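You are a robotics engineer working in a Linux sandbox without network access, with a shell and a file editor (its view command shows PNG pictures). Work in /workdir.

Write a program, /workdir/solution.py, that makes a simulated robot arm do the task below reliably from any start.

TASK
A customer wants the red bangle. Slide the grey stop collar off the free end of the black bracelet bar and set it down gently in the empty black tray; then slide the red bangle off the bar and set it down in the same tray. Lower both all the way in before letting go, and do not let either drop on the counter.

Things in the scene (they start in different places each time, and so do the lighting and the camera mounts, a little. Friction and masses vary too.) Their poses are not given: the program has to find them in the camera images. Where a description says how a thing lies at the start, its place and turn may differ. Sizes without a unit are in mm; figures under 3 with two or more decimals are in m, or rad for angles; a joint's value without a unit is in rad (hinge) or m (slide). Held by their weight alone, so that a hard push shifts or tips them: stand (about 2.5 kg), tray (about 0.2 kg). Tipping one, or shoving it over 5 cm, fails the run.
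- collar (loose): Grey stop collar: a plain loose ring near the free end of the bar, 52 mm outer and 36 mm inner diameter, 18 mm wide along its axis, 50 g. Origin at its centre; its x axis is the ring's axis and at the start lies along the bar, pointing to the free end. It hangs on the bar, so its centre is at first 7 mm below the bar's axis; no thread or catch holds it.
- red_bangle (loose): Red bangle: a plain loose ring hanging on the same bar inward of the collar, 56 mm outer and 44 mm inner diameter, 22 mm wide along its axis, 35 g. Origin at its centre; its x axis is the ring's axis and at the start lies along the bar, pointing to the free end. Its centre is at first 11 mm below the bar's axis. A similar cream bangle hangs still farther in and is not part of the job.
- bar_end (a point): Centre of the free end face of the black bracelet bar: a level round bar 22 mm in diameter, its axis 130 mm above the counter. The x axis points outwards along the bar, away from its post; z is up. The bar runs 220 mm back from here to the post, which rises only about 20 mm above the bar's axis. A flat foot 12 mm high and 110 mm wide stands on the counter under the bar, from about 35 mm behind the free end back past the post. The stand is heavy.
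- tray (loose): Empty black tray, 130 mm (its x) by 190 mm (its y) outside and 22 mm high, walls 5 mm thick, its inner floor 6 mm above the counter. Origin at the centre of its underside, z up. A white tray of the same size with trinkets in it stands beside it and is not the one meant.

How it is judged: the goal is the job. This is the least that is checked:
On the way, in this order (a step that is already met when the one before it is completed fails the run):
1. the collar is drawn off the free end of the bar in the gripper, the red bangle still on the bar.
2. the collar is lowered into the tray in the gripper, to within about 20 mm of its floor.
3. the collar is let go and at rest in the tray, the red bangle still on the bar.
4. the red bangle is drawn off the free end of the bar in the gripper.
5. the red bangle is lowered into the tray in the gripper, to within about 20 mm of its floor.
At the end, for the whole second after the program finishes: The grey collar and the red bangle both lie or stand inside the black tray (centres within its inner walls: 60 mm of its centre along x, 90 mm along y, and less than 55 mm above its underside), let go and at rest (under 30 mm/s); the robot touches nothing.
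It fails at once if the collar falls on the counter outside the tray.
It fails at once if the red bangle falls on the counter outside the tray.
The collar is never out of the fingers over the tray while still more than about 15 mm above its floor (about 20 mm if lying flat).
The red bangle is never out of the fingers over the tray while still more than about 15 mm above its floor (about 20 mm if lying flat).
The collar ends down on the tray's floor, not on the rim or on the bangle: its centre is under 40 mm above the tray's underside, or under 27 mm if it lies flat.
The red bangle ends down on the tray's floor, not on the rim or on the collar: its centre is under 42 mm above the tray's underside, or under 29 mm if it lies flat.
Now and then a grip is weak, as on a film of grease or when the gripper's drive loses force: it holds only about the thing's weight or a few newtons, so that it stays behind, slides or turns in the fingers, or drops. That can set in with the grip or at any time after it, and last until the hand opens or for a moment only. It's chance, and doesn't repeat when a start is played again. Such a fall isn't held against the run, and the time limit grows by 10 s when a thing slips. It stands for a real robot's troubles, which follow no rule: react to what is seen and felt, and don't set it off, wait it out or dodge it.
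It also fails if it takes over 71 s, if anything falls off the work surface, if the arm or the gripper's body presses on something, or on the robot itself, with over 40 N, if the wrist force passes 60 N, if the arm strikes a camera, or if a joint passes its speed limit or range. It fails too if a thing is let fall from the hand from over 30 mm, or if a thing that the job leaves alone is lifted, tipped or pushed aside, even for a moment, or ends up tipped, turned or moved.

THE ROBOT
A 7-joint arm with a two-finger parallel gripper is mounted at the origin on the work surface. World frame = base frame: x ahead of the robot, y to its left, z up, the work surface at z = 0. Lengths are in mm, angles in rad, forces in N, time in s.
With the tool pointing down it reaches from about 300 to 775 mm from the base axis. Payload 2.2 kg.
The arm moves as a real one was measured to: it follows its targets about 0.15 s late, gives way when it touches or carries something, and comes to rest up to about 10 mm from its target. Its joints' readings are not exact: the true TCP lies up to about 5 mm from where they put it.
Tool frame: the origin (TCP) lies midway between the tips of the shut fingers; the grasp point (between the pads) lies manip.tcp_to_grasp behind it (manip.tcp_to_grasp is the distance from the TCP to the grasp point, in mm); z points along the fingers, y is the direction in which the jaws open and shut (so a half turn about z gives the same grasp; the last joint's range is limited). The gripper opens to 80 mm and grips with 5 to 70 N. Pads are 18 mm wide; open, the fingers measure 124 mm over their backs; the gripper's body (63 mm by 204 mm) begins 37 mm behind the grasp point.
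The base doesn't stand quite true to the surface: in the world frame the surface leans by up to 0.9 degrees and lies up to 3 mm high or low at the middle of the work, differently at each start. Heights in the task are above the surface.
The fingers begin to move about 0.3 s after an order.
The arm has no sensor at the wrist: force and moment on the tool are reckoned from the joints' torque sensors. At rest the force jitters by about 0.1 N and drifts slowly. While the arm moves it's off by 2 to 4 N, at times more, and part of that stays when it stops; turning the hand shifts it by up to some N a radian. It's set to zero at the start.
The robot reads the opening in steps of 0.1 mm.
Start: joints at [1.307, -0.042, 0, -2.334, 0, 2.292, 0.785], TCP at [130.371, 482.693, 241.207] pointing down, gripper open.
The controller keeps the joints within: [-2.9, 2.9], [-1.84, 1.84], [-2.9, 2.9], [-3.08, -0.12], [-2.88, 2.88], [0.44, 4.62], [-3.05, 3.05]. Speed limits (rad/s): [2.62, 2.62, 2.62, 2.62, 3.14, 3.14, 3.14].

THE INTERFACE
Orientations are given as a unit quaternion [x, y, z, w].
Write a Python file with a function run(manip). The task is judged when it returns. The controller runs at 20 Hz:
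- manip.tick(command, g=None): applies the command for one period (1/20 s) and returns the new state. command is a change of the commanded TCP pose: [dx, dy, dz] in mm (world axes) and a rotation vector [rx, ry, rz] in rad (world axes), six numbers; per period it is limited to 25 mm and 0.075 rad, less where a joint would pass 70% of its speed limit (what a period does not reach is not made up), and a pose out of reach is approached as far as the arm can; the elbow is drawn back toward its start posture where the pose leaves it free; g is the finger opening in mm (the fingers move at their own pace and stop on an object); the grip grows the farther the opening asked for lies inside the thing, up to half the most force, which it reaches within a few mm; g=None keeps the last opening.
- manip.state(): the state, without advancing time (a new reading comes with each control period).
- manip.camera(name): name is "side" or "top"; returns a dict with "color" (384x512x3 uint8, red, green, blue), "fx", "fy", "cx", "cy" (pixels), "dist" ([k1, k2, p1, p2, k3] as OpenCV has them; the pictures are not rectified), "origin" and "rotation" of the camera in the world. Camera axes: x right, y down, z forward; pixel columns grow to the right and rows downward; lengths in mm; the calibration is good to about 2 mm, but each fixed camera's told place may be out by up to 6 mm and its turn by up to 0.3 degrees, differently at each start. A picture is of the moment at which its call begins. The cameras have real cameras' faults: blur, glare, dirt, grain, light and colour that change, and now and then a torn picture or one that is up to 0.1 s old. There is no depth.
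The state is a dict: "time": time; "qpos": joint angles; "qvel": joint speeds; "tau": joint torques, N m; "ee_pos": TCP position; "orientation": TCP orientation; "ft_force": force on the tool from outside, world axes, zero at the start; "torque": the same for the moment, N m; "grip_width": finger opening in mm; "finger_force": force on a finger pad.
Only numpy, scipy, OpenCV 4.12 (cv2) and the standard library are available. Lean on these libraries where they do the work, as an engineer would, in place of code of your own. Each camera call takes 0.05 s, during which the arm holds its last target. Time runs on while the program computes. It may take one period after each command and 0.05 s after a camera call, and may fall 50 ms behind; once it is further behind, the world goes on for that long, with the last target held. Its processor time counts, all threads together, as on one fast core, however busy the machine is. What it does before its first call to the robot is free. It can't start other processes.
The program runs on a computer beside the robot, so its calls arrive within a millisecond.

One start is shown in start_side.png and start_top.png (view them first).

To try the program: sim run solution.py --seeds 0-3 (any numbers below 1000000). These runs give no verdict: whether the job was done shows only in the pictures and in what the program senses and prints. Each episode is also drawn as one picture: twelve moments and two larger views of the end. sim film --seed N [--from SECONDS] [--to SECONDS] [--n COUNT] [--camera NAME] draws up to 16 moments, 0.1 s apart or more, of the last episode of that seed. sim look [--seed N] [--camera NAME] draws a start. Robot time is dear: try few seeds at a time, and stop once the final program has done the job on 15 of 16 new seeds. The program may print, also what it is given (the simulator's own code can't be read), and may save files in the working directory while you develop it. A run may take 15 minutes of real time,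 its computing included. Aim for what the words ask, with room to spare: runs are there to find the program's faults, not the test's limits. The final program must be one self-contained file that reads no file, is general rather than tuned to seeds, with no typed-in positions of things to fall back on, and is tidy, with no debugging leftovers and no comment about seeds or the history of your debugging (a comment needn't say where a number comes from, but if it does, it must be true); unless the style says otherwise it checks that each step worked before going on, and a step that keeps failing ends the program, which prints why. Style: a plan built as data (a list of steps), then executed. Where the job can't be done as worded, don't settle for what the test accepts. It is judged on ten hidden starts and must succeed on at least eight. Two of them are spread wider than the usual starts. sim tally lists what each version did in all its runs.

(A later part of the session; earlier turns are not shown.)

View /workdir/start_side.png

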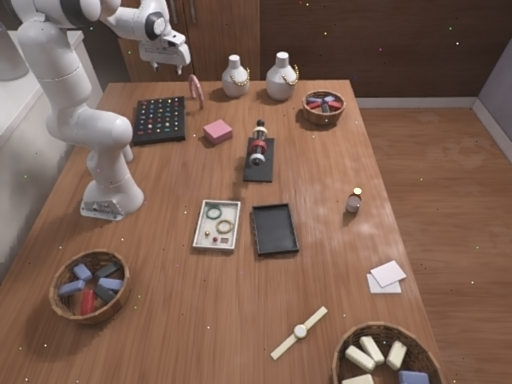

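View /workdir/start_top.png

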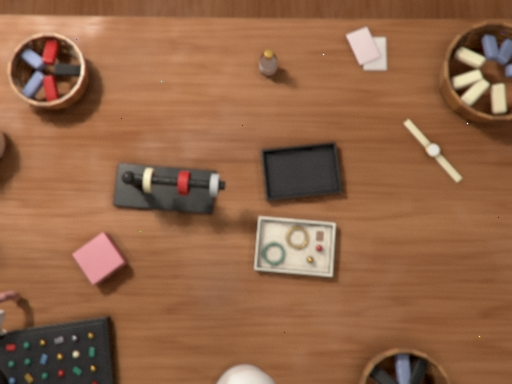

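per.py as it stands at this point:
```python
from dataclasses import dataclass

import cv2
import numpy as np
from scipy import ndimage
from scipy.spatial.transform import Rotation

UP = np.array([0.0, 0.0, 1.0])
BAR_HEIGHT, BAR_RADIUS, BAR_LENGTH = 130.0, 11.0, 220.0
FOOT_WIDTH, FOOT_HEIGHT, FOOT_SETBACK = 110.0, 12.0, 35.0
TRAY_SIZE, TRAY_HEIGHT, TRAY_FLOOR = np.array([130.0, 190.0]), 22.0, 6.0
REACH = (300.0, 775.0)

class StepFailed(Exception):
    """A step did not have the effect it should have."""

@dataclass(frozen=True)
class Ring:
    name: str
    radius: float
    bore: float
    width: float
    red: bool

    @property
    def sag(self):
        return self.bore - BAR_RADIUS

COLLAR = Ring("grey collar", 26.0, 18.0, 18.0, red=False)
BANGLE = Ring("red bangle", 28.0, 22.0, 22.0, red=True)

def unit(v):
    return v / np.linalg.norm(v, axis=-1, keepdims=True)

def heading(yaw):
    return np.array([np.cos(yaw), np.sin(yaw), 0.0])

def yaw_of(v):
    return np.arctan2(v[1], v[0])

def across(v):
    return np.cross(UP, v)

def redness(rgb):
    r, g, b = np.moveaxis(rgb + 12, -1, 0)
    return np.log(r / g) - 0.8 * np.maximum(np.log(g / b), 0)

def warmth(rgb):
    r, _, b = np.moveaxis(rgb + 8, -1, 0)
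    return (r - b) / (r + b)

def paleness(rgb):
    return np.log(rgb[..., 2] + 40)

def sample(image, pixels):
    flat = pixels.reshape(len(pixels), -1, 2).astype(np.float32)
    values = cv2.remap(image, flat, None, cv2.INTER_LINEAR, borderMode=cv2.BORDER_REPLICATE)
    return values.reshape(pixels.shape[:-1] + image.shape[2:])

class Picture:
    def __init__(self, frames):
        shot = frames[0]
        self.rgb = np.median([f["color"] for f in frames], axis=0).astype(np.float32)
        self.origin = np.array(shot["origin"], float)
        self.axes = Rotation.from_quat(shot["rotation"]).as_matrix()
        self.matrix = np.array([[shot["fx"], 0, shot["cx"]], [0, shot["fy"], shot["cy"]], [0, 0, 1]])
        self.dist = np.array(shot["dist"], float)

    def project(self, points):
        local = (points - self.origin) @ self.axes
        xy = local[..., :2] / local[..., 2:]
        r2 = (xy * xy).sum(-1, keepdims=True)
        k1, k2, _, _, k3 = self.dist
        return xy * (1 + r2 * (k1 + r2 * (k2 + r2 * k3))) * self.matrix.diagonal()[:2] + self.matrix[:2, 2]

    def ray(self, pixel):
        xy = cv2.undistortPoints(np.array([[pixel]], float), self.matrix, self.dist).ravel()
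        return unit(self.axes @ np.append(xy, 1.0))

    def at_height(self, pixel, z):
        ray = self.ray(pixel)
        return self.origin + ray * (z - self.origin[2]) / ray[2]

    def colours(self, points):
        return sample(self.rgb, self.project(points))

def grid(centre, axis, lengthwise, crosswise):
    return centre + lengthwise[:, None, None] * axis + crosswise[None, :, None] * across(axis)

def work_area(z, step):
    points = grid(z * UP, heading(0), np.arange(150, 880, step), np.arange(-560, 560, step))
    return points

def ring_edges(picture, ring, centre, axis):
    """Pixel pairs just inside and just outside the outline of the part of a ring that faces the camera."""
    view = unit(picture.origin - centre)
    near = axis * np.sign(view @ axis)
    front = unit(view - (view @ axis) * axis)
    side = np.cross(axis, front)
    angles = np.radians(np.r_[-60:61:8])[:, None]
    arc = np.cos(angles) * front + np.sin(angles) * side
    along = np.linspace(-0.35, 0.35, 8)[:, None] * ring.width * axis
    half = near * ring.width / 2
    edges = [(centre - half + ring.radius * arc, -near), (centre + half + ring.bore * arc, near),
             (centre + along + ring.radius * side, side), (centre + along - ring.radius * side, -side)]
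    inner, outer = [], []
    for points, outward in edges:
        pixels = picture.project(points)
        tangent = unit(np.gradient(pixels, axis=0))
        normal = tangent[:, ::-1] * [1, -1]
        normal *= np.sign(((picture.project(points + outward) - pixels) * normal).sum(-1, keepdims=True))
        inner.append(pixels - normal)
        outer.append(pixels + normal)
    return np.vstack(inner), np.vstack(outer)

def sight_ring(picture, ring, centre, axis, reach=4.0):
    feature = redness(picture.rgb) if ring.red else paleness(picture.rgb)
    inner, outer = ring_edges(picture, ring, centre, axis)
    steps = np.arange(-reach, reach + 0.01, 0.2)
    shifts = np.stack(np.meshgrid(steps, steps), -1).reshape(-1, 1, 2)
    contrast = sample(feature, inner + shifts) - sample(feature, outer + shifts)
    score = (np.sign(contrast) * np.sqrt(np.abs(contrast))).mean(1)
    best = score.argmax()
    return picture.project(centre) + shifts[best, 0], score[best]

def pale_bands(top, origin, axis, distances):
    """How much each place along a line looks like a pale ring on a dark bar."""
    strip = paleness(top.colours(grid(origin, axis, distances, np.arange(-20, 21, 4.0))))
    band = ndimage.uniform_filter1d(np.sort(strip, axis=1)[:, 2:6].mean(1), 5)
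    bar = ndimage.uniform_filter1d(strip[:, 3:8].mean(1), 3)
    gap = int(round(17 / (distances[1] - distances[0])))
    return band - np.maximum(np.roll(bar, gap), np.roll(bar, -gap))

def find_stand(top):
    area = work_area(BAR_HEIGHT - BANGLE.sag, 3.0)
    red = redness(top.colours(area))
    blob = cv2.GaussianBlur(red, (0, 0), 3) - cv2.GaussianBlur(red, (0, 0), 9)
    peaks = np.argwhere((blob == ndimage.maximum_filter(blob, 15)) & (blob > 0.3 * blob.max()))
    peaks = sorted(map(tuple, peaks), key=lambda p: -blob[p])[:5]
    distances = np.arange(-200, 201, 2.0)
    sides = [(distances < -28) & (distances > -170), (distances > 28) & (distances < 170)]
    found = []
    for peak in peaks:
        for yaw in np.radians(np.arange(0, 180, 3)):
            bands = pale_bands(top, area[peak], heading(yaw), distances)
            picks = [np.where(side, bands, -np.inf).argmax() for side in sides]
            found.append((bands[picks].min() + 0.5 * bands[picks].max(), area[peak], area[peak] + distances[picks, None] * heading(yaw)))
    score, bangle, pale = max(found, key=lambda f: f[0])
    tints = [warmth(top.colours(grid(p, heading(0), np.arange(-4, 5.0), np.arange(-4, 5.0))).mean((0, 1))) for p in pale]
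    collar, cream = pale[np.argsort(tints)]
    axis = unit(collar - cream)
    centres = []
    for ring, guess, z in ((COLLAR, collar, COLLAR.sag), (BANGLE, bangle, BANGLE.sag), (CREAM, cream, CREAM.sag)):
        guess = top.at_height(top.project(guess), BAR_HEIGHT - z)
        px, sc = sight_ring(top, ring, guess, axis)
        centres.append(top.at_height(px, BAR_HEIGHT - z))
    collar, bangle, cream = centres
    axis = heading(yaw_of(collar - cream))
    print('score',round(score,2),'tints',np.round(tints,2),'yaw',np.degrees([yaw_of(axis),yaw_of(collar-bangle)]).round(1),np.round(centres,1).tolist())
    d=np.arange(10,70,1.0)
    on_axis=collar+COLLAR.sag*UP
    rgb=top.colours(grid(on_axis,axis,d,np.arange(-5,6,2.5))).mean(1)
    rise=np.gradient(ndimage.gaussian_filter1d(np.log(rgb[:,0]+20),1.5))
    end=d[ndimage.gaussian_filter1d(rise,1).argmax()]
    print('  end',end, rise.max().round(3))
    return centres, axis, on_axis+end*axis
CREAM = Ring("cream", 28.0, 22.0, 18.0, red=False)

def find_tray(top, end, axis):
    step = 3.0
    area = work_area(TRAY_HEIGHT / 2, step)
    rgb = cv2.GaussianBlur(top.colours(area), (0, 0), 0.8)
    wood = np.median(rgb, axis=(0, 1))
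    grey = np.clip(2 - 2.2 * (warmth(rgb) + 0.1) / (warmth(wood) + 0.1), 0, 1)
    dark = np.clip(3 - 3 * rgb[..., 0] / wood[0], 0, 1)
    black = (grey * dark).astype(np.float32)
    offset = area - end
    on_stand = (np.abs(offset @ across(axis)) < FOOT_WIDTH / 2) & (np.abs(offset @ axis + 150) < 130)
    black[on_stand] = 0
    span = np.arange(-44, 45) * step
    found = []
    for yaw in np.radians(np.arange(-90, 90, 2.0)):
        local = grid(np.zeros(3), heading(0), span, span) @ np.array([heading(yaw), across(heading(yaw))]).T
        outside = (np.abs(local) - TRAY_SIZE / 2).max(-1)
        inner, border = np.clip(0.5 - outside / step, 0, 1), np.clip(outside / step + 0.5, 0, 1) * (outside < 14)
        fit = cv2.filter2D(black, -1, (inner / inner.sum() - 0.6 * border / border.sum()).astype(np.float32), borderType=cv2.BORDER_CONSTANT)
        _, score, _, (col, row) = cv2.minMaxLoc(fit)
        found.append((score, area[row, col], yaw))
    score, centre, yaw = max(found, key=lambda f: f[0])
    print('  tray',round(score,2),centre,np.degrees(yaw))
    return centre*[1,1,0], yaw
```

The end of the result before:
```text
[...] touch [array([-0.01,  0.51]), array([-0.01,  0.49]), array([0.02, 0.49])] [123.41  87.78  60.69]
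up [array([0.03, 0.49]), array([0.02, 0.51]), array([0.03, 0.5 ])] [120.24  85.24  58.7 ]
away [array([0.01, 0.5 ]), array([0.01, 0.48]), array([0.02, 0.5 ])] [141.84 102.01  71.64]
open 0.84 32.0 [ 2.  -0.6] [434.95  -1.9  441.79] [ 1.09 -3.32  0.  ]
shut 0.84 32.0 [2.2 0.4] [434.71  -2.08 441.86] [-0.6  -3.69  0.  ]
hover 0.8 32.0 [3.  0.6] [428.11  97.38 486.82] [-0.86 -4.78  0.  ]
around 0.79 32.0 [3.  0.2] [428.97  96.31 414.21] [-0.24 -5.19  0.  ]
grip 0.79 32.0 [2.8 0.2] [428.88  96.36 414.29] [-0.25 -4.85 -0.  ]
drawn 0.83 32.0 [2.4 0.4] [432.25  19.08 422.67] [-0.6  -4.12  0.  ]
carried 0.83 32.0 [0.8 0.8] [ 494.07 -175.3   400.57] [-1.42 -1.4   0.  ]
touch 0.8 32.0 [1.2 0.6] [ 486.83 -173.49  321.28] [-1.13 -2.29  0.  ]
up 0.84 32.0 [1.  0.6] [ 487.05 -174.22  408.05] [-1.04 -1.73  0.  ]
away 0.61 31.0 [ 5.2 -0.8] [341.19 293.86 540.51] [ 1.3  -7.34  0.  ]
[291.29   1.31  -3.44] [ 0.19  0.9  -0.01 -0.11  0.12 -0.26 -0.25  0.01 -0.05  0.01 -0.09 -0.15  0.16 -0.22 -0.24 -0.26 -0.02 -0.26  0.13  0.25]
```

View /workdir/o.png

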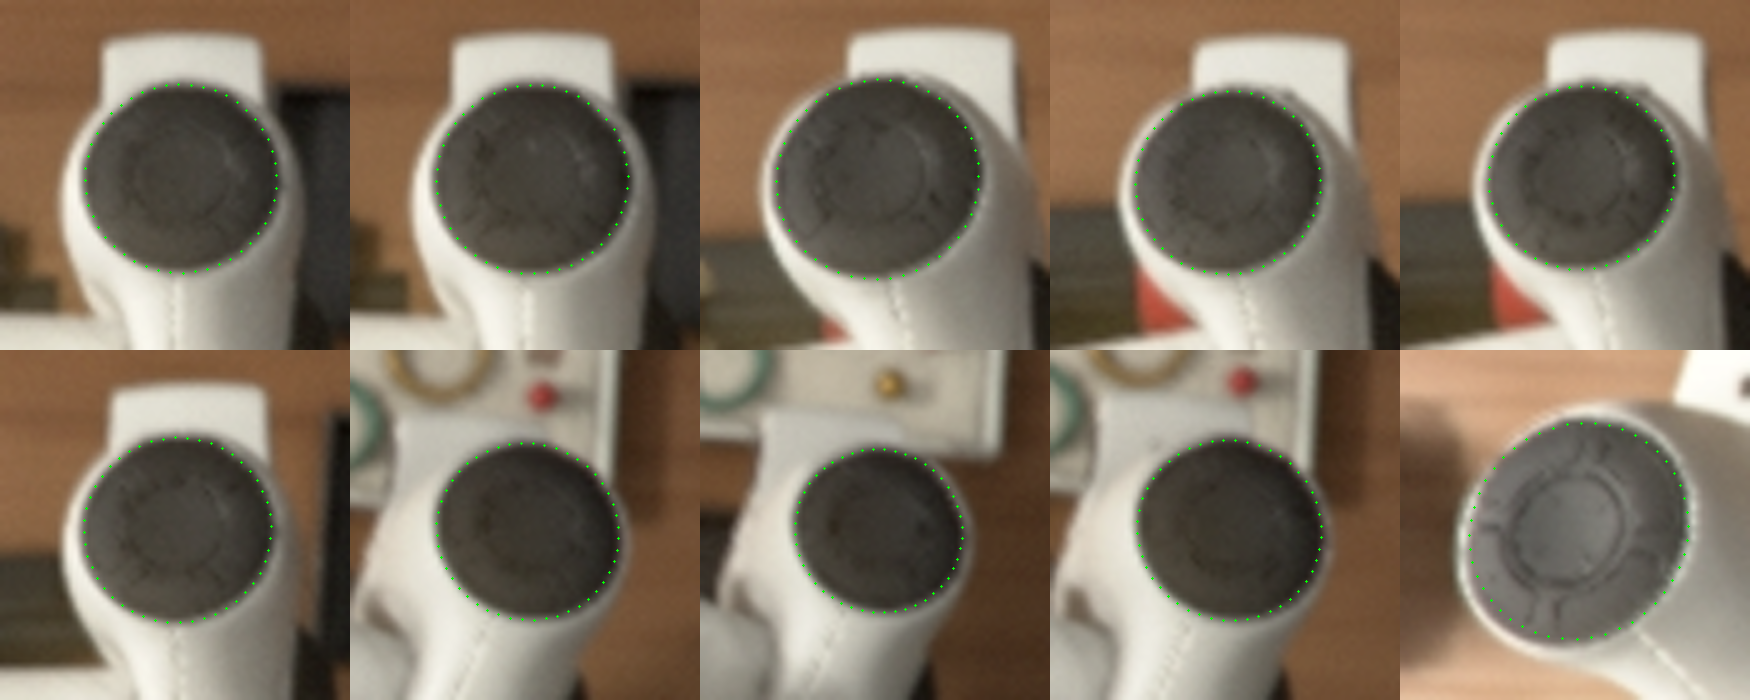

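```bash
cd /workdir; cat > a3.py <<'E'
import pickle
from per import *
np.set_printoptions(precision=1,suppress=True,linewidth=200)
log,pics,cs,ax,end,tc,ty=pickle.load(open('data/ex1.pkl','rb'))
d=pickle.load(open('data/s3.pkl','rb'))
ims=[]
for fr in d['top']+pics['start']['top']+pics['away']['top'][:1]:
    p=Picture([fr]);print([p.at_height(sight_ring(p,r,c,ax)[0],c[2]) for r,c in zip((COLLAR,BANGLE,CREAM),cs)])
    ims.append(cv2.resize(p.rgb[180:245,110:240,::-1].astype(np.uint8),None,fx=5,fy=5,interpolation=cv2.INTER_CUBIC))
cv2.imwrite('o.png',np.vstack([np.hstack(ims[i:i+2]) for i in (0,2,4,6)]))
E
python3 a3.py
```

View /workdir/o.png

```text
[array([432.2,  97.3, 123. ]), array([429.7, 153.4, 119. ]), array([425.4, 236.2, 119. ])]
[array([432.2,  97.3, 123. ]), array([429.2, 153.4, 119. ]), array([425.4, 236.2, 119. ])]
[array([432.2,  97.3, 123. ]), array([428.8, 152.4, 119. ]), array([425.4, 236.2, 119. ])]
[array([432.2,  97.3, 123. ]), array([429.7, 153.4, 119. ]), array([425.4, 236.2, 119. ])]
[array([432.2,  97.3, 123. ]), array([429.2, 152.5, 119. ]), array([425.4, 236.2, 119. ])]
[array([432.2,  97.3, 123. ]), array([429.7, 153.4, 119. ]), array([425.4, 236.2, 119. ])]
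[array([432.2,  97.3, 123. ]), array([429.2, 153.4, 119. ]), array([425.4, 236.2, 119. ])]
[array([438. ,  89.2, 123. ]), array([429.2, 152.9, 119. ]), array([425.4, 236.2, 119. ])]
```

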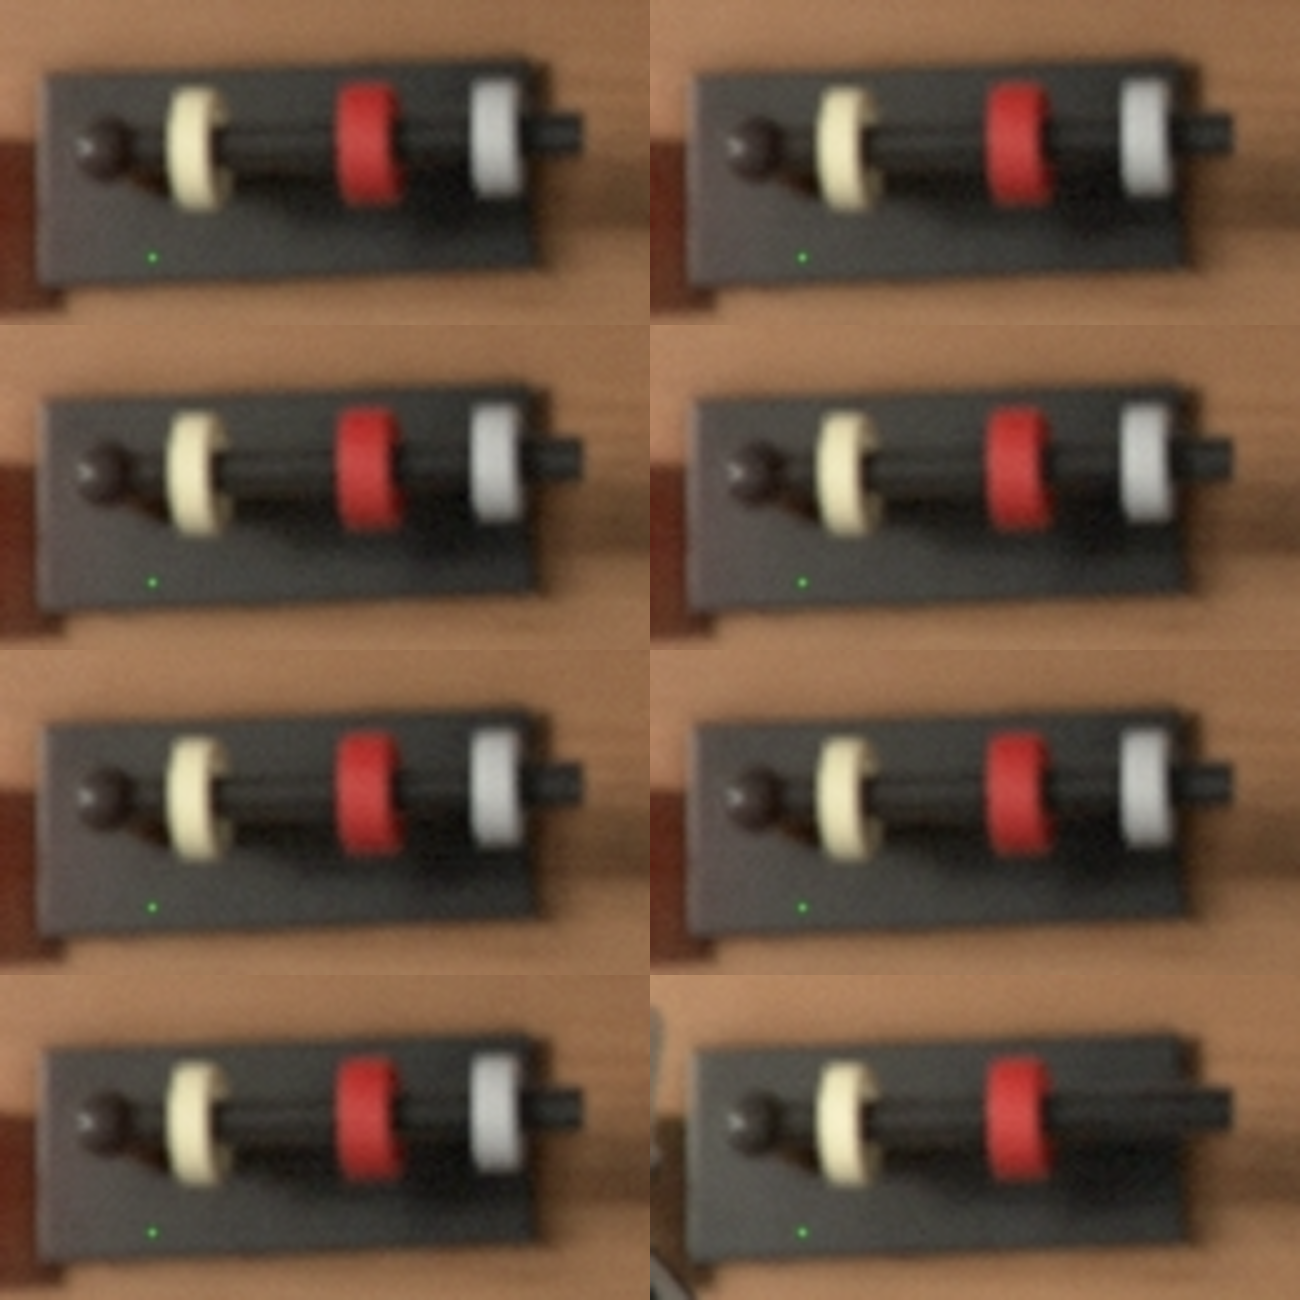

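```bash
cd /workdir; cat > solution.py <<'E'
"""Take the stop collar, then the red bangle, off the bracelet bar and set both down in the black tray.

The job is the list PLAN at the end of the file, which `run` executes step by step. Things are located
with the top camera, whose offset from the arm is measured on the round cap of the wrist before each
grasp. A ring is gripped from above, drawn along the bar and lowered until the tray's floor is felt.
A ring that slips is looked for again and taken from wherever it came to rest.

Lengths are in mm, angles in rad, forces in N, times in s.
"""
from collections import Counter, deque
from dataclasses import dataclass, replace
from functools import cached_property
from itertools import product
from typing import Callable, Optional

import cv2
import numpy as np
from scipy import ndimage
from scipy.spatial.transform import Rotation

UP = np.array([0.0, 0.0, 1.0])

# The scene
BAR_HEIGHT, BAR_RADIUS, BAR_LENGTH = 130.0, 11.0, 220.0
FOOT_WIDTH, FOOT_HEIGHT, FOOT_SETBACK = 110.0, 12.0, 35.0
TRAY_SIZE = np.array([130.0, 190.0])
TRAY_HEIGHT, TRAY_FLOOR, TRAY_WALL = 22.0, 6.0, 5.0

# The robot
PERIOD = 0.05
LAG_PERIODS = 3                   # how late the arm follows its target
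REACH = (300.0, 775.0)
HAND_YAWS = np.radians([-30, 160])  # hand headings that keep the last joint well within its range
OPEN = 80.0
CAP_RADIUS, CAP_BEHIND_TCP = 32.0, 291.0  # the dark round cap on top of the wrist

# The motion
TRAVEL_HEIGHT = 200.0             # of the grasp point; clears the stand with a ring in the hand
FAST, CARRY, SLOW, CREEP = 330.0, 160.0, 70.0, 16.0  # mean speeds
TURN_SPEED = 0.7
BAR_CLEARANCE = 7.0               # lift that takes a gripped ring off the bar's back
DRAW_PAST_END = 45.0
BUMP_FORCE, TOUCH_FORCE, WEAK_GRIP_FORCE = 14.0, 3.0, 12.0
MAX_FAILURES = 4                  # of one step


class StepFailed(Exception):
    """A step did not have the effect it should have."""


@dataclass(frozen=True)
class Ring:
    name: str
    radius: float
    bore: float                   # inner radius
    width: float
    red: bool

    @property
    def hanging_height(self):
        return BAR_HEIGHT + BAR_RADIUS - self.bore


COLLAR = Ring("collar", 26.0, 18.0, 18.0, red=False)
BANGLE = Ring("red bangle", 28.0, 22.0, 22.0, red=True)
CREAM = Ring("cream bangle", 28.0, 22.0, 18.0, red=False)


# ---------------------------------------------------------------- geometry

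def unit(v):
    return v / np.linalg.norm(v, axis=-1, keepdims=True)


def heading(yaw):
    return np.array([np.cos(yaw), np.sin(yaw), 0.0])


def yaw_of(v):
    return np.arctan2(v[1], v[0])


def across(v):
    return np.array([-v[1], v[0], 0.0])


def at_z(point, z):
    return np.array([point[0], point[1], z])


def grid(centre, axis, lengthwise, crosswise):
    """A level grid of points, its rows spaced along `axis`."""
    return centre + lengthwise[:, None, None] * axis + crosswise[None, :, None] * across(axis)


def circle(u, v, degrees):
    angles = np.radians(degrees)[:, None]
    return np.cos(angles) * u + np.sin(angles) * v


def box_distance(*excess):
    """Signed distance to a box, from how far points lie beyond each pair of its faces."""
    excess = np.array(excess)
    return np.linalg.norm(np.maximum(excess, 0), axis=0) + np.minimum(excess.max(axis=0), 0)


@dataclass(frozen=True)
class Frame:
    """A level frame: the bar's (at its free end, axis outwards) or the tray's (at its centre)."""
    origin: np.ndarray
    axis: np.ndarray

    def local(self, points):
        return (points - self.origin) @ np.array([self.axis, across(self.axis)]).T

    def point(self, x, y=0.0):
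        return self.origin + x * self.axis + y * across(self.axis)


@dataclass(frozen=True)
class RingPose:
    ring: Ring
    centre: np.ndarray
    axis: np.ndarray
    place: str                    # "bar", "tray" or "counter"

    @property
    def flat(self):
        return self.axis[2] > 0.5

    @property
    def half_height(self):
        return self.ring.width / 2 if self.flat else self.ring.radius

    def rims(self):
        u = heading(0) if self.flat else UP
        rim = self.centre + self.ring.radius * circle(u, np.cross(self.axis, u), np.arange(0, 360, 20))
        return np.vstack([rim + side * self.ring.width / 2 * self.axis for side in (-1, 1)])


@dataclass(frozen=True)
class Grasp:
    point: np.ndarray
    yaw: float                    # heading of the tool's x axis; the jaws move across it
    tilt: float                   # about the jaws' direction
    width: float                  # of what lies between the pads

    @property
    def rotation(self):
        return Rotation.from_euler("xyz", [np.pi, self.tilt, self.yaw])

    @property
    def opening(self):
        return min(self.width + 24, OPEN)

    def backed_to(self, z):
        """The point at height z on the line along which the hand comes and goes."""
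        fingers = self.rotation.apply(UP)
        return self.point + fingers * (z - self.point[2]) / fingers[2]

    def clearance(self, points):
        """Least distance from the points to the space that the open hand sweeps on its way in."""
        x, y, z = self.rotation.inv().apply(points - self.point).T
        finger_thickness = np.interp(-z, [0, 25], [14, 22])
        fingers = box_distance(abs(x) - 11, abs(y) - self.opening / 2 - finger_thickness, z - 9)
        body = box_distance(abs(x) - 32, abs(y) - 102, z + 37)
        wrist = box_distance(np.hypot(x, y) - 55, z + 100)
        return min(fingers.min(), body.min(), wrist.min())


# ---------------------------------------------------------------- pictures

def redness(rgb):
    """High on red; low on wood, grey and black."""
    r, g, b = np.moveaxis(rgb + 12, -1, 0)
    return np.log(r / g) - 0.8 * np.maximum(np.log(g / b), 0)


def warmth(rgb):
    """High on wood; low on grey, black and white."""
    r, _, b = np.moveaxis(rgb + 8, -1, 0)
    return (r - b) / (r + b)


def paleness(rgb):
    """High on grey, cream and white; low on wood, red and black."""
    return np.log(rgb[..., 2] + 40)


def sample(image, pixels):
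    return cv2.remap(image, pixels.astype(np.float32), None, cv2.INTER_LINEAR, borderMode=cv2.BORDER_REPLICATE)


class Picture:
    """The median of a few top-camera frames, which rids them of tears and some of their grain."""

    def __init__(self, frames):
        shot = frames[0]
        self.rgb = np.median([frame["color"] for frame in frames], axis=0).astype(np.float32)
        self.origin = np.array(shot["origin"], float)
        self.axes = Rotation.from_quat(shot["rotation"]).as_matrix()
        self.matrix = np.array([[shot["fx"], 0, shot["cx"]], [0, shot["fy"], shot["cy"]], [0, 0, 1]])
        self.dist = np.array(shot["dist"], float)

    @cached_property
    def red(self):
        return redness(self.rgb)

    @cached_property
    def pale(self):
        return paleness(self.rgb)

    def project(self, points):
        local = (points - self.origin) @ self.axes
        pixels, _ = cv2.projectPoints(local.reshape(-1, 3), np.zeros(3), np.zeros(3), self.matrix, self.dist)
        return pixels.reshape(points.shape[:-1] + (2,))

    def unproject(self, pixel, z):
        xy = cv2.undistortPoints(np.array([[pixel]], float), self.matrix, self.dist).ravel()
        ray = self.axes @ np.append(xy, 1.0)
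        return self.origin + ray * (z - self.origin[2]) / ray[2]

    def reproject(self, point, z):
        """The point at height z that is seen in the same place as `point`."""
        return self.origin + (point - self.origin) * (z - self.origin[2]) / (point[2] - self.origin[2])

    def colours(self, points):
        return sample(self.rgb, self.project(points))

    def fit_outline(self, feature, centre, edges, reach):
        """Slide an outline over `feature`, by up to `reach` pixels, to where it is high inside and low outside.

        `edges` lists (points along an edge, outward direction). Returns the moved centre and the contrast.
        """
        pixels, normals = [], []
        for points, outward in edges:
            line = self.project(points)
            normal = unit(np.gradient(line, axis=0))[:, ::-1] * [1, -1]
            sign = np.sign(((self.project(points + outward) - line) * normal).sum(-1, keepdims=True))
            pixels.append(line)
            normals.append(normal * sign)
        pixels, normals = np.vstack(pixels), np.vstack(normals)
        steps = np.arange(-reach, reach + 0.01, 0.25)
        shifts = np.stack(np.meshgrid(steps, steps), -1).reshape(-1, 1, 2)
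        drop = sample(feature, pixels - normals + shifts) - sample(feature, pixels + normals + shifts)
        contrast = (np.sign(drop) * np.sqrt(abs(drop))).mean(axis=1)
        best = contrast.argmax()
        return self.unproject(self.project(centre) + shifts[best, 0], centre[2]), contrast[best]


# ---------------------------------------------------------------- finding things

MAP_STEP = 3.0


def counter_map(z):
    """A grid at height z over the part of the counter that the arm can work on."""
    return grid(z * UP, heading(0), np.arange(150, 860, MAP_STEP), np.arange(-540, 540, MAP_STEP))


def fit_upright_ring(picture, ring, guess, axis):
    """Fit the outline of the half of an upright ring that faces the camera."""
    view = unit(picture.origin - guess)
    near = axis if view @ axis > 0 else -axis
    front = unit(view - (view @ axis) * axis)
    side = np.cross(axis, front)
    arc = circle(front, side, np.arange(-60, 61, 8))
    along = np.linspace(-0.35, 0.35, 8)[:, None] * ring.width * axis
    edges = [(guess - near * ring.width / 2 + ring.radius * arc, -near),
             (guess + near * ring.width / 2 + ring.bore * arc, near),
             (guess + along + ring.radius * side, side),
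             (guess + along - ring.radius * side, -side)]
    return picture.fit_outline(picture.red if ring.red else picture.pale, guess, edges, reach=5)


def find_ring_row(picture):
    """Rough places of collar, red bangle and cream bangle: a red blob between two pale bands on a dark bar."""
    area = counter_map(BANGLE.hanging_height)
    red = redness(picture.colours(area))
    blobs = cv2.GaussianBlur(red, (0, 0), 5) - cv2.GaussianBlur(red, (0, 0), 12)
    peaks = (blobs == ndimage.maximum_filter(blobs, 15)) & (blobs > 0.35 * blobs.max())
    distances = np.arange(-190, 191, 2.0)
    sides = [(sign * distances > 26) & (sign * distances < 170) for sign in (-1, 1)]
    rows = []
    for middle, yaw in product(area[peaks][np.argsort(-blobs[peaks])[:3]], np.radians(np.arange(0, 180, 4))):
        strip = paleness(picture.colours(grid(middle, heading(yaw), distances, np.arange(-18, 19, 6.0))))
        band = ndimage.uniform_filter1d(np.sort(strip, axis=1)[:, 1:4].mean(axis=1), 5)
        bar = ndimage.uniform_filter1d(strip[:, 2:5].mean(axis=1), 3)
        bands = band - np.maximum(np.roll(bar, 8), np.roll(bar, -8))
        picks = [np.where(side, bands, -np.inf).argmax() for side in sides]
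        score = bands[picks].min() + 0.5 * bands[picks].max()
        rows.append((score, middle, middle + distances[picks, None] * heading(yaw)))
    if not rows:
        raise StepFailed("nothing red is to be seen")
    _, bangle, pale = max(rows, key=lambda row: row[0])
    patch = np.arange(-4.0, 5.0)
    collar, cream = sorted(pale, key=lambda p: warmth(picture.colours(grid(p, heading(0), patch, patch))).mean())
    return {COLLAR: collar, BANGLE: bangle, CREAM: cream}


def find_stand(picture):
    """The bar's frame, and the poses of the three rings on it."""
    centres = {ring: picture.reproject(p, ring.hanging_height) for ring, p in find_ring_row(picture).items()}
    axis = heading(yaw_of(centres[COLLAR] - centres[CREAM]))
    for _ in range(2):
        for ring in centres:
            centres[ring], contrast = fit_upright_ring(picture, ring, centres[ring], axis)
            if contrast < 0.25:
                raise StepFailed(f"the {ring.name} is not to be seen on the bar")
        axis = heading(yaw_of(centres[COLLAR] - centres[CREAM]))
    from_collar = Frame(at_z(centres[COLLAR], BAR_HEIGHT), axis)
    if abs(from_collar.local(centres[BANGLE])[1]) > 8:
        raise StepFailed("the three rings seen do not hang in a row")
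    distances = np.arange(COLLAR.width / 2 + 3, 70)
    strip = picture.colours(grid(from_collar.origin, axis, distances, np.arange(-5, 6, 2.5)))
    brightening = ndimage.gaussian_filter1d(np.log(strip[..., 0].mean(axis=1) + 20), 2, order=1)
    bar = Frame(from_collar.point(distances[brightening.argmax()]), axis)
    return bar, {ring: RingPose(ring, centre, axis, "bar") for ring, centre in centres.items()}


def under_stand(bar, points):
    x, y = np.moveaxis(bar.local(points), -1, 0)
    return (abs(y) < FOOT_WIDTH / 2) & (x < -FOOT_SETBACK) & (x > -BAR_LENGTH - 50)


def greyness(rgb):
    """1 where a map of the counter is colourless, 0 where it has the colour of the wood."""
    wood = warmth(np.median(rgb, axis=(0, 1)))
    return np.clip(2 - 2.2 * (warmth(rgb) + 0.1) / (wood + 0.1), 0, 1)


def find_tray(picture, bar):
    """The frame of the dark, colourless rectangle that has the tray's size."""
    area = counter_map(TRAY_HEIGHT / 2)
    rgb = cv2.GaussianBlur(picture.colours(area), (0, 0), 0.8)
    darkness = np.clip(3.6 - 3 * rgb[..., 0] / np.median(rgb[..., 0]), 0, 1)
    black = np.where(under_stand(bar, area), 0, greyness(rgb) * darkness).astype(np.float32)
    span = np.arange(-44, 45) * MAP_STEP
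    window = grid(np.zeros(3), heading(0), span, span)

    def fit(yaw):
        beyond = (abs(Frame(np.zeros(3), heading(yaw)).local(window)) - TRAY_SIZE / 2).max(axis=-1)
        inside = np.clip(0.5 - beyond / MAP_STEP, 0, 1)
        border = (1 - inside) * (beyond < 14)
        kernel = inside / inside.sum() - 0.6 * border / border.sum()
        _, score, _, (col, row) = cv2.minMaxLoc(cv2.filter2D(black, -1, kernel, borderType=cv2.BORDER_CONSTANT))
        return score, yaw, row, col

    _, rough, _, _ = max(map(fit, np.radians(np.arange(-90, 90, 10))))
    score, yaw, row, col = max(map(fit, rough + np.radians(np.arange(-6, 7, 1.5))))
    if score < 0.45:
        raise StepFailed("the black tray is not to be seen")
    return Frame(at_z(area[row, col], 0), heading(yaw))


def find_on_bar(picture, ring, bar, neighbour):
    """The ring's pose if it hangs between its inner neighbour and the free end, else None."""
    first = bar.local(neighbour.centre)[0] + 28
    fits = [fit_upright_ring(picture, ring, at_z(bar.point(x), ring.hanging_height), bar.axis)
            for x in np.linspace(first, -6, 12)]
    centre, contrast = max(fits, key=lambda fit: fit[1])
    x, y = bar.local(centre)
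    return RingPose(ring, centre, bar.axis, "bar") if contrast > 0.35 and x < 3 and abs(y) < 7 else None


def find_off_bar(picture, before, ring, bar, tray):
    """The pose of a ring that has appeared since the picture `before`, else None."""
    if ring.red:
        gain = picture.red - before.red
    else:
        gain = (picture.pale - before.pale) - np.maximum(picture.red - before.red, 0)
    gain = cv2.GaussianBlur(gain - np.median(gain), (0, 0), 0.7)
    labels, count = ndimage.label(gain > 0.2)
    found = []
    for label in np.flatnonzero(np.bincount(labels.ravel(), minlength=count + 1)[1:] > 60) + 1:
        strength = np.percentile(gain[labels == label], 80)
        pixels = np.argwhere((labels == label) & (gain > 0.5 * strength))[:, ::-1]
        hull = cv2.convexHull(pixels.astype(np.float32))[:, 0]
        outline = np.array([picture.unproject(pixel, ring.radius)[:2] for pixel in hull], np.float32)
        middle, sides, degrees = cv2.minAreaRect(outline)
        if abs(max(sides) - 2 * ring.radius) < 14 and min(sides) > 0.5 * ring.width:
            axis = heading(np.radians(degrees + (0 if sides[0] < sides[1] else 90)))
            flat = min(sides) > 1.55 * ring.radius
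            found.append((strength, RingPose(ring, at_z(middle, ring.radius), UP if flat else axis, "counter")))
    if not found:
        return None
    _, pose = max(found, key=lambda item: item[0])
    in_tray = np.all(abs(tray.local(pose.centre)) < TRAY_SIZE / 2 - TRAY_WALL)
    floor = TRAY_FLOOR if in_tray else FOOT_HEIGHT if under_stand(bar, pose.centre) else 0.0
    pose = replace(pose, centre=picture.reproject(pose.centre, floor + pose.half_height),
                   place="tray" if in_tray else "counter")
    if pose.flat:
        return pose
    axes = [heading(yaw_of(pose.axis) + turn) for turn in np.radians(np.arange(-12, 13, 3))]
    (centre, _), axis = max(((fit_upright_ring(picture, ring, pose.centre, axis), axis) for axis in axes),
                            key=lambda item: item[0][1])
    return replace(pose, centre=centre, axis=axis)


def find_clutter(picture, bar, tray):
    """Points on the things that stand about on the counter, other than the stand and the black tray."""
    area = counter_map(TRAY_HEIGHT)
    things = greyness(cv2.GaussianBlur(picture.colours(area), (0, 0), 1)) > 0.6
    things &= (abs(tray.local(area)) - TRAY_SIZE / 2).max(axis=-1) > 10
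    x, y = np.moveaxis(bar.local(area), -1, 0)
    things &= (abs(y) > FOOT_WIDTH / 2 + 30) | (x > 25)
    return area[::2, ::2][things[::2, ::2]]


def find_camera_offset(picture, tcp, rotation):
    """What to add to a place seen by the camera to get the place as the arm reckons it."""
    x, y, z = rotation.as_matrix().T
    cap = tcp - CAP_BEHIND_TCP * z
    outward = circle(x, y, np.arange(0, 360, 8))
    seen, contrast = picture.fit_outline(-picture.pale, cap, [(cap + CAP_RADIUS * outward, outward)], reach=12)
    if contrast < 0.25:
        raise StepFailed("the cap of the wrist is not to be seen")
    return cap - seen


# ---------------------------------------------------------------- the arm

class Arm:
    """Moves the grasp point along smooth paths, steering out the arm's sag and stiction as it goes."""

    def __init__(self, manip):
        self.manip = manip
        self.state = manip.state()
        self.home = (self.point, self.rotation)
        self.trail = deque(maxlen=LAG_PERIODS + 1)
        self.held_width = None
        self.aim_here()

    @property
    def rotation(self):
        return Rotation.from_quat(self.state["orientation"])

    @property
    def point(self):
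        return self.state["ee_pos"] - self.manip.tcp_to_grasp * self.rotation.apply(UP)

    @property
    def force(self):
        return self.state["ft_force"]

    @property
    def holding(self):
        return self.held_width is not None and self.state["grip_width"] > self.held_width - 4

    def look(self):
        picture = Picture([self.manip.camera("top") for _ in range(3)])
        self.state = self.manip.state()
        return picture

    def aim_here(self):
        self.trail.extend([(self.point, self.rotation)] * self.trail.maxlen)

    def tick(self, shift=(0, 0, 0), turn=(0, 0, 0), opening=None):
        self.state = self.manip.tick(np.r_[shift, turn], opening)

    def wait(self, seconds):
        for _ in range(round(seconds / PERIOD)):
            self.tick()

    def track(self, point, rotation, gain=0.2):
        """Advance the path to this pose for one period, and correct a share of the error left so far."""
        (due_point, due_rotation), (last_point, last_rotation) = self.trail[0], self.trail[-1]
        tip_shift = self.manip.tcp_to_grasp * (rotation.apply(UP) - last_rotation.apply(UP))
        shift = point - last_point + tip_shift + gain * (due_point - self.point)
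        turn = (rotation * last_rotation.inv()).as_rotvec() + 0.15 * (due_rotation * self.rotation.inv()).as_rotvec()
        self.trail.append((point, rotation))
        self.tick(shift, turn)

    def move(self, goal, rotation, speed, tolerance, swing=False, watch=None):
        """Move in a straight line, or `swing` around the base; `watch` is called in every period."""
        start, start_rotation = self.trail[-1]
        turn = (rotation * start_rotation.inv()).as_rotvec()
        duration = max(0.25 + np.linalg.norm(goal - start) / speed, np.linalg.norm(turn) / TURN_SPEED)
        phase = np.linspace(0, 1, int(duration / PERIOD) + 2)[1:]
        progress = (1 - np.cos(np.pi * phase)) / 2
        path = start + progress[:, None] * (goal - start)
        if swing:
            polar = np.array([[np.hypot(*p[:2]), yaw_of(p)] for p in (start, goal)])
            radius, azimuth = (polar[0] + progress[:, None] * (polar[1] - polar[0])).T
            path[:, 0], path[:, 1] = radius * np.cos(azimuth), radius * np.sin(azimuth)
        free_force = self.force

        def advance(point, share):
            self.track(point, Rotation.from_rotvec(share * turn) * start_rotation)
            if watch:
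                watch()
            if np.linalg.norm(self.force - free_force) > BUMP_FORCE:
                self.give_way(self.force - free_force)
                raise StepFailed("the hand ran into something")

        for point, share in zip(path, progress):
            advance(point, share)
        for waited in range(40):
            advance(goal, 1.0)
            if waited >= LAG_PERIODS and np.linalg.norm(goal - self.point) < tolerance:
                return
        if np.linalg.norm(goal - self.point) > tolerance + 4:
            raise StepFailed("the hand did not get to its goal")

    def give_way(self, force):
        """Take the load off a contact; the arm is about as stiff as 1 N per mm."""
        self.tick(force)
        self.wait(0.25)
        self.aim_here()

    def touch_down(self, lowest, watch=None):
        """Creep down until the hand, or what it holds, stalls against something."""
        point, rotation = self.trail[-1]
        heights, forces = [], []
        while self.point[2] > lowest and len(heights) < 100:
            error = at_z(point - self.point, 0)
            turn = (rotation * self.rotation.inv()).as_rotvec()
            self.tick(0.15 * error - CREEP * PERIOD * UP, 0.1 * turn)
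            heights.append(self.point[2])
            forces.append(self.force[2])
            if watch:
                watch()
            load = forces[-1] - np.median(forces[-20:][:10])
            stalled = len(heights) > 8 and heights[-5] - heights[-1] < CREEP * PERIOD
            if load > (TOUCH_FORCE if stalled else 3 * TOUCH_FORCE):
                self.give_way(load * UP)
                return
        raise StepFailed("nothing was felt underneath")

    def set_fingers(self, opening):
        """Order an opening and wait until the fingers have stopped."""
        widths = deque(maxlen=4)
        for waited in range(40):
            self.tick(opening=opening)
            widths.append(self.state["grip_width"])
            if waited >= 8 and np.ptp(widths) < 0.3:
                return

    def check_grip(self):
        if not self.holding:
            raise StepFailed("the ring slipped out of the fingers")


# ---------------------------------------------------------------- choosing grasps and spots

def shortfall(distance, wanted):
    return max(0.0, wanted - distance)


def hand_yaws(yaw, spacing):
    """The usable hand headings that differ from `yaw` by multiples of `spacing`."""
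    return np.arange(HAND_YAWS[0] + (yaw - HAND_YAWS[0]) % spacing, HAND_YAWS[1], spacing)


def crowding(job, ring, grasp):
    """By how much a hand pose lacks the room it should have; 0 if it has all of it."""
    outline = [(x, y) for t in np.linspace(-1, 1, 31) for side in (-1, 1) for x, y in ((t, side), (side, t))]
    rim = [job.tray.point(*(xy * (TRAY_SIZE - TRAY_WALL) / 2)) + TRAY_HEIGHT * UP for xy in np.array(outline)]
    bar = np.array([job.bar.point(x) for x in np.arange(-BAR_LENGTH, 1, 10)])
    rings = [pose.rims() for other, pose in job.poses.items() if other != ring]
    radius = np.hypot(*grasp.point[:2])
    return (2 * shortfall(grasp.clearance(np.vstack([rim, job.clutter])), 6)
            + shortfall(grasp.clearance(np.vstack(rings)), 12)
            + shortfall(grasp.clearance(bar) - BAR_RADIUS, 20)
            + shortfall(min(radius - REACH[0], REACH[1] - radius), 20))


def choose_grasp(job, pose):
    """Across the ring's diameter, or for a ring that stands in a tight place, across its width at the top."""
    ring = pose.ring
    if pose.place == "bar":
        return Grasp(pose.centre, hand_yaws(yaw_of(pose.axis), np.pi)[0], 0.0, 2 * ring.radius)
    if not REACH[0] < np.hypot(*pose.centre[:2]) < REACH[1]:
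        raise StepFailed(f"the {ring.name} lies out of reach")
    tilts = np.radians([0, -15, 15, -30, 30])
    if pose.flat:
        grasps = [Grasp(pose.centre + 2 * UP, yaw, tilt, 2 * ring.radius)
                  for yaw, tilt in product(hand_yaws(0, np.pi / 12), tilts)]
    else:
        grasps = [Grasp(pose.centre, yaw, tilt, 2 * ring.radius)
                  for yaw, tilt in product(hand_yaws(yaw_of(pose.axis), np.pi), tilts)]
        grasps += [Grasp(pose.centre + (ring.radius - 7) * UP, yaw, tilt, ring.width)
                   for yaw, tilt in product(hand_yaws(yaw_of(across(pose.axis)), np.pi), tilts)]
    return min(grasps, key=lambda g: crowding(job, ring, g) + 8 * abs(g.tilt) + 2 * (g.width == ring.width)
               + 0.5 * abs(g.yaw - np.pi / 2))


def choose_spot(job, pose, grasp):
    """The hand pose that sets the held ring on a free part of the tray's floor, square to the walls."""
    others = [other.rims()[:, :2] for ring, other in job.poses.items() if ring != pose.ring]
    others = np.vstack(others + [np.reshape(job.blocked_spots, (-1, 3))[:, :2]])
    options = []
    for x, y, yaw in product((0, -18, 18), (-55, -40, 0, 40, 55), hand_yaws(yaw_of(job.tray.axis), np.pi / 2)):
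        turn = Rotation.from_rotvec((yaw - grasp.yaw) * UP)
        centre = at_z(job.tray.point(x, y), TRAY_FLOOR + pose.half_height)
        rims = replace(pose, centre=centre, axis=turn.apply(pose.axis)).rims()
        spot = replace(grasp, point=centre + turn.apply(grasp.point - pose.centre), yaw=yaw)
        to_walls = (TRAY_SIZE / 2 - TRAY_WALL - abs(job.tray.local(rims))).min()
        to_others = np.linalg.norm(rims[:, None, :2] - others, axis=-1).min()
        cost = (crowding(job, pose.ring, spot) + 2 * shortfall(to_walls, 15) + 2 * shortfall(to_others, 25)
                + 0.05 * (abs(x) + abs(abs(y) - 40)) + abs(yaw - grasp.yaw)
                - 0.005 * np.linalg.norm(centre - job.bar.origin))
        options.append((cost, spot))
    return min(options, key=lambda option: option[0])[1]


# ---------------------------------------------------------------- the steps

class Job:
    """The arm and what is known of the scene. Places are the camera's; the arm's are `offset` from them."""

    def __init__(self, manip):
        self.arm = Arm(manip)
        self.first_picture = self.bar = self.tray = self.clutter = None
        self.poses = {}
        self.offset = np.zeros(3)
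        self.grasp = self.spot = None
        self.blocked_spots = []
        self.lowered = set()

    def move(self, point, rotation, speed, tolerance, **options):
        self.arm.move(point + self.offset, rotation, speed, tolerance, **options)

    @property
    def point(self):
        return self.arm.point - self.offset


def clear_view(job):
    """Take the empty hand up and back to where it started, out of the camera's view."""
    arm = job.arm
    if np.linalg.norm(arm.point - arm.home[0]) < 30:
        return
    point, rotation = arm.trail[-1]
    backwards = -rotation.apply(UP) / -rotation.apply(UP)[2]
    if point[2] < TRAVEL_HEIGHT - 45:
        arm.move(point + 35 * backwards, rotation, SLOW, 10)
    arm.move(point + max(TRAVEL_HEIGHT - point[2], 0) * backwards, rotation, FAST, 15)
    arm.tick(opening=OPEN)
    arm.move(*arm.home, FAST, 15, swing=True)


def survey(job, _):
    job.first_picture = job.arm.look()
    job.bar, job.poses = find_stand(job.first_picture)
    job.tray = find_tray(job.first_picture, job.bar)
    job.clutter = find_clutter(job.first_picture, job.bar, job.tray)


def locate(job, ring):
    clear_view(job)
    picture = job.arm.look()
    neighbour = job.poses[BANGLE if ring == COLLAR else CREAM]
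    pose = find_on_bar(picture, ring, job.bar, neighbour) if neighbour.place == "bar" else None
    pose = pose or find_off_bar(picture, job.first_picture, ring, job.bar, job.tray)
    if pose is None:
        raise StepFailed(f"the {ring.name} is nowhere to be seen")
    job.poses[ring] = pose


def approach(job, ring):
    """Hover over the ring and measure there how camera and arm differ."""
    arm = job.arm
    job.grasp = choose_grasp(job, job.poses[ring])
    arm.tick(opening=job.grasp.opening)
    job.move(job.grasp.backed_to(TRAVEL_HEIGHT), job.grasp.rotation, FAST, 3, swing=True)
    arm.wait(0.25)
    picture = arm.look()
    job.offset = find_camera_offset(picture, arm.state["ee_pos"], arm.rotation)


def grip(job, ring):
    arm, grasp, pose = job.arm, job.grasp, job.poses[ring]
    job.lowered.discard(ring)
    job.move(grasp.backed_to(min(grasp.point[2] + 45, TRAVEL_HEIGHT)), grasp.rotation, CARRY, 3)
    if pose.flat:
        job.move(grasp.backed_to(grasp.point[2] + 10), grasp.rotation, SLOW, 2)
        arm.touch_down(grasp.point[2] - 15)
        arm.move(arm.point + 2 * UP, grasp.rotation, SLOW, 1.5)
    else:
        job.move(grasp.point, grasp.rotation, SLOW, 1.5)
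    arm.set_fingers(grasp.width - 14)
    width = arm.state["grip_width"]
    if not -2.5 < width - grasp.width < 6:
        raise StepFailed(f"the fingers closed to {width:.1f} mm, not on the {ring.name}")
    arm.held_width = min(width, grasp.width)
    check_firm(arm)


def check_firm(arm):
    arm.check_grip()
    if arm.state["finger_force"] < WEAK_GRIP_FORCE:
        raise StepFailed("the grip is weak")


def take(job, ring):
    """Draw the ring off the free end of the bar, or lift it from where it fell."""
    arm, grasp = job.arm, job.grasp
    if job.poses[ring].place != "bar":
        job.move(grasp.backed_to(grasp.point[2] + 25), grasp.rotation, SLOW, 5, watch=lambda: check_firm(arm))
        job.move(grasp.backed_to(TRAVEL_HEIGHT), grasp.rotation, CARRY, 10, watch=arm.check_grip)
        return

    def watch():
        if on_bar(job, ring):
            check_firm(arm)
        else:
            arm.check_grip()

    height = grasp.point[2] + BAR_CLEARANCE
    job.move(at_z(grasp.point, height), grasp.rotation, SLOW, 3, watch=watch)
    job.move(at_z(job.bar.point(DRAW_PAST_END), height), grasp.rotation, SLOW, 6, watch=watch)


def on_bar(job, ring):
    """Whether the ring in the hand is far enough in to stay on the bar if the hand stops and opens."""
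    x, y = job.bar.local(job.point)
    return job.poses[ring].place == "bar" and x < -ring.width and abs(y) < ring.bore


def carry(job, ring):
    arm = job.arm
    job.spot = choose_spot(job, job.poses[ring], job.grasp)
    height = max(arm.trail[-1][0][2], BAR_HEIGHT - 10)
    if job.point[2] < height - 20:
        job.move(at_z(job.point, height), arm.trail[-1][1], SLOW, 10, watch=arm.check_grip)
    job.move(job.spot.backed_to(height), job.spot.rotation, CARRY, 8, watch=arm.check_grip)


def lower(job, ring):
    """Lower the ring until it is felt to stand on the tray's floor."""
    arm, spot = job.arm, job.spot

    def watch():
        arm.check_grip()
        if job.point[2] < spot.point[2] + 8:
            job.lowered.add(ring)

    job.move(spot.backed_to(spot.point[2] + 18), spot.rotation, CARRY * 0.7, 3, watch=watch)
    arm.touch_down(TRAY_FLOOR - 5, watch=watch)
    if job.point[2] > spot.point[2] + 14:
        job.blocked_spots.append(spot.point)
        raise StepFailed(f"the {ring.name} met something above the tray's floor")
    job.lowered.add(ring)


def release(job, ring):
    arm = job.arm
    arm.held_width = None
    arm.set_fingers(job.grasp.opening)
    arm.aim_here()
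    if arm.state["grip_width"] < job.grasp.width + 8:
        raise StepFailed("the fingers did not open")


def confirm(job, ring):
    locate(job, ring)
    if job.poses[ring].place != "tray":
        raise StepFailed(f"the {ring.name} is not in the tray")
    if ring not in job.lowered:
        raise StepFailed(f"the {ring.name} was not set down in the tray, but fell into it")


def recover(job, step):
    """Make the hand safe after a failed step, and name the step to go on with."""
    arm, ring = job.arm, step.ring
    arm.wait(0.2)
    arm.aim_here()
    if ring is None:
        return step.name
    if arm.holding and step.action in (take, carry, lower):
        if step.action is not take or not (on_bar(job, ring) or job.point[2] < job.grasp.point[2] + 30):
            return step_name(carry, ring)
    arm.held_width = None
    arm.set_fingers(job.grasp.opening if job.grasp else OPEN)
    return step_name(confirm if ring in job.lowered and step.action is not confirm else locate, ring)


# ---------------------------------------------------------------- the plan

def step_name(action, ring):
    return f"{action.__name__} {ring.name}" if ring else action.__name__


@dataclass(frozen=True)
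class Step:
    action: Callable
    ring: Optional[Ring] = None

    @property
    def name(self):
        return step_name(self.action, self.ring)


PLAN = [Step(survey)] + [Step(action, ring) for ring in (COLLAR, BANGLE)
                         for action in (locate, approach, grip, take, carry, lower, release, confirm)]


def run(manip):
    job = Job(manip)
    names = [step.name for step in PLAN]
    failures = Counter()
    index = 0
    while index < len(PLAN):
        step = PLAN[index]
        try:
            step.action(job, step.ring)
            index += 1
        except StepFailed as reason:
            failures[step.name] += 1
            print(f"{job.arm.state['time']:.1f} s: '{step.name}' failed: {reason}")
            if failures[step.name] >= MAX_FAILURES:
                print(f"Stopping: '{step.name}' keeps failing.")
                return
            index = names.index(recover(job, step))
    print(f"{job.arm.state['time']:.1f} s: the collar and the red bangle are in the black tray.")
E
cat > t2.py <<'E'
import pickle,time,glob,sys
from solution import *
import solution as S
np.set_printoptions(precision=1,suppress=True,linewidth=200)
class J: pass
for f in sorted(glob.glob(sys.argv[1])):
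    d=pickle.load(open(f,'rb')); p=Picture(d['top'][:3])
    t=time.process_time(); bar,poses=find_stand(p); t1=time.process_time(); tray=find_tray(p,bar); t2=time.process_time(); cl=find_clutter(p,bar,tray); t3=time.process_time()
    a=find_on_bar(p,COLLAR,bar,poses[BANGLE]);t4=time.process_time()
    j=J();j.bar=bar;j.tray=tray;j.poses=poses;j.clutter=cl;j.blocked_spots=[]
    g=choose_grasp(j,a);sp=choose_spot(j,a,g);t5=time.process_time()
    print(f,[q.centre for q in poses.values()],[round(float(fit_upright_ring(p,r,q.centre,q.axis)[1]),2) for r,q in poses.items()],bar.local(a.centre),tray.origin,np.degrees(yaw_of(tray.axis)).round(),len(cl),tray.local(sp.point),np.degrees([g.yaw,sp.yaw]),np.diff([t,t1,t2,t3,t4,t5])*10)
log,pics,cs,ax,end,tc,ty=pickle.load(open('data/ex1.pkl','rb'))
p0=Picture(pics['start']['top']);p=Picture(pics['away']['top']);bar,poses=find_stand(p0);tray=find_tray(p0,bar)
print(find_on_bar(p,COLLAR,bar,poses[BANGLE]),find_off_bar(p,p0,COLLAR,bar,tray))
E
python3 t2.py 'data/s*.pkl'
```

```text
data/s0.pkl [array([600.5, -15.6, 123. ]), array([626.9,  60.7, 119. ]), array([650.4, 127.3, 119. ])] [0.72, 0.59, 0.72] [-21.4   0. ] [ 426. -189.    0.] -2.0 1356 [ -0. -40.] [70.8 88.5] [7.  9.9 1.1 1.2 1.9]
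data/s1.pkl [array([588.4,  -5.8, 123. ]), array([563.5,  60.5, 119. ]), array([542.3, 131.6, 119. ])] [0.56, 0.55, 0.65] [-35.2  -0.4] [ 684. -153.    0.] -3.0 1195 [ -0. -40.] [108.5  87. ] [3.2 9.2 0.9 1.4 1.6]
data/s2.pkl [array([550.7,   8.2, 123. ]), array([572.4,  89.3, 119. ]), array([593.2, 154.3, 119. ])] [0.76, 0.63, 0.74] [-26.5  -0.2] [ 675. -135.    0.] -4.0 1319 [ -0. -40.] [73.8 85.5] [ 4.3 10.7  1.1  1.9  2.1]
data/s3.pkl [array([432.3,  97.3, 123. ]), array([429.1, 153.2, 119. ]), array([425.2, 236.2, 119. ])] [0.78, 0.61, 0.71] [-39.   -0.2] [ 495. -132.    0.] -3.0 1141 [  0. -40.] [92.9 87. ] [ 4.3 10.2  1.3  1.6  1.8]
data/s4.pkl [array([468.1,  88.8, 123. ]), array([486.1, 148.8, 119. ]), array([511.4, 233.3, 119. ])] [0.77, 0.6, 0.68] [-27.1  -0.3] [ 567. -195.    0.] 2.0 1078 [ -0. -40.] [73.3 91.5] [ 4.5 10.1  1.2  1.5  1.8]
data/s5.pkl [array([467.2, 122. , 123. ]), array([479.2, 201.3, 119. ]), array([487.8, 258.8, 119. ])] [0.68, 0.61, 0.67] [-40.9  -0.5] [ 522. -279.    0.] -7.0 1640 [ -0. -40.] [81.4 83. ] [ 4.6 10.2  1.   1.6  2.2]
None RingPose(ring=Ring(name='collar', radius=26.0, bore=18.0, width=18.0, red=False), centre=array([ 505.4, -172.5,   32. ]), axis=array([0.1, 1. , 0. ]), place='tray')
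```

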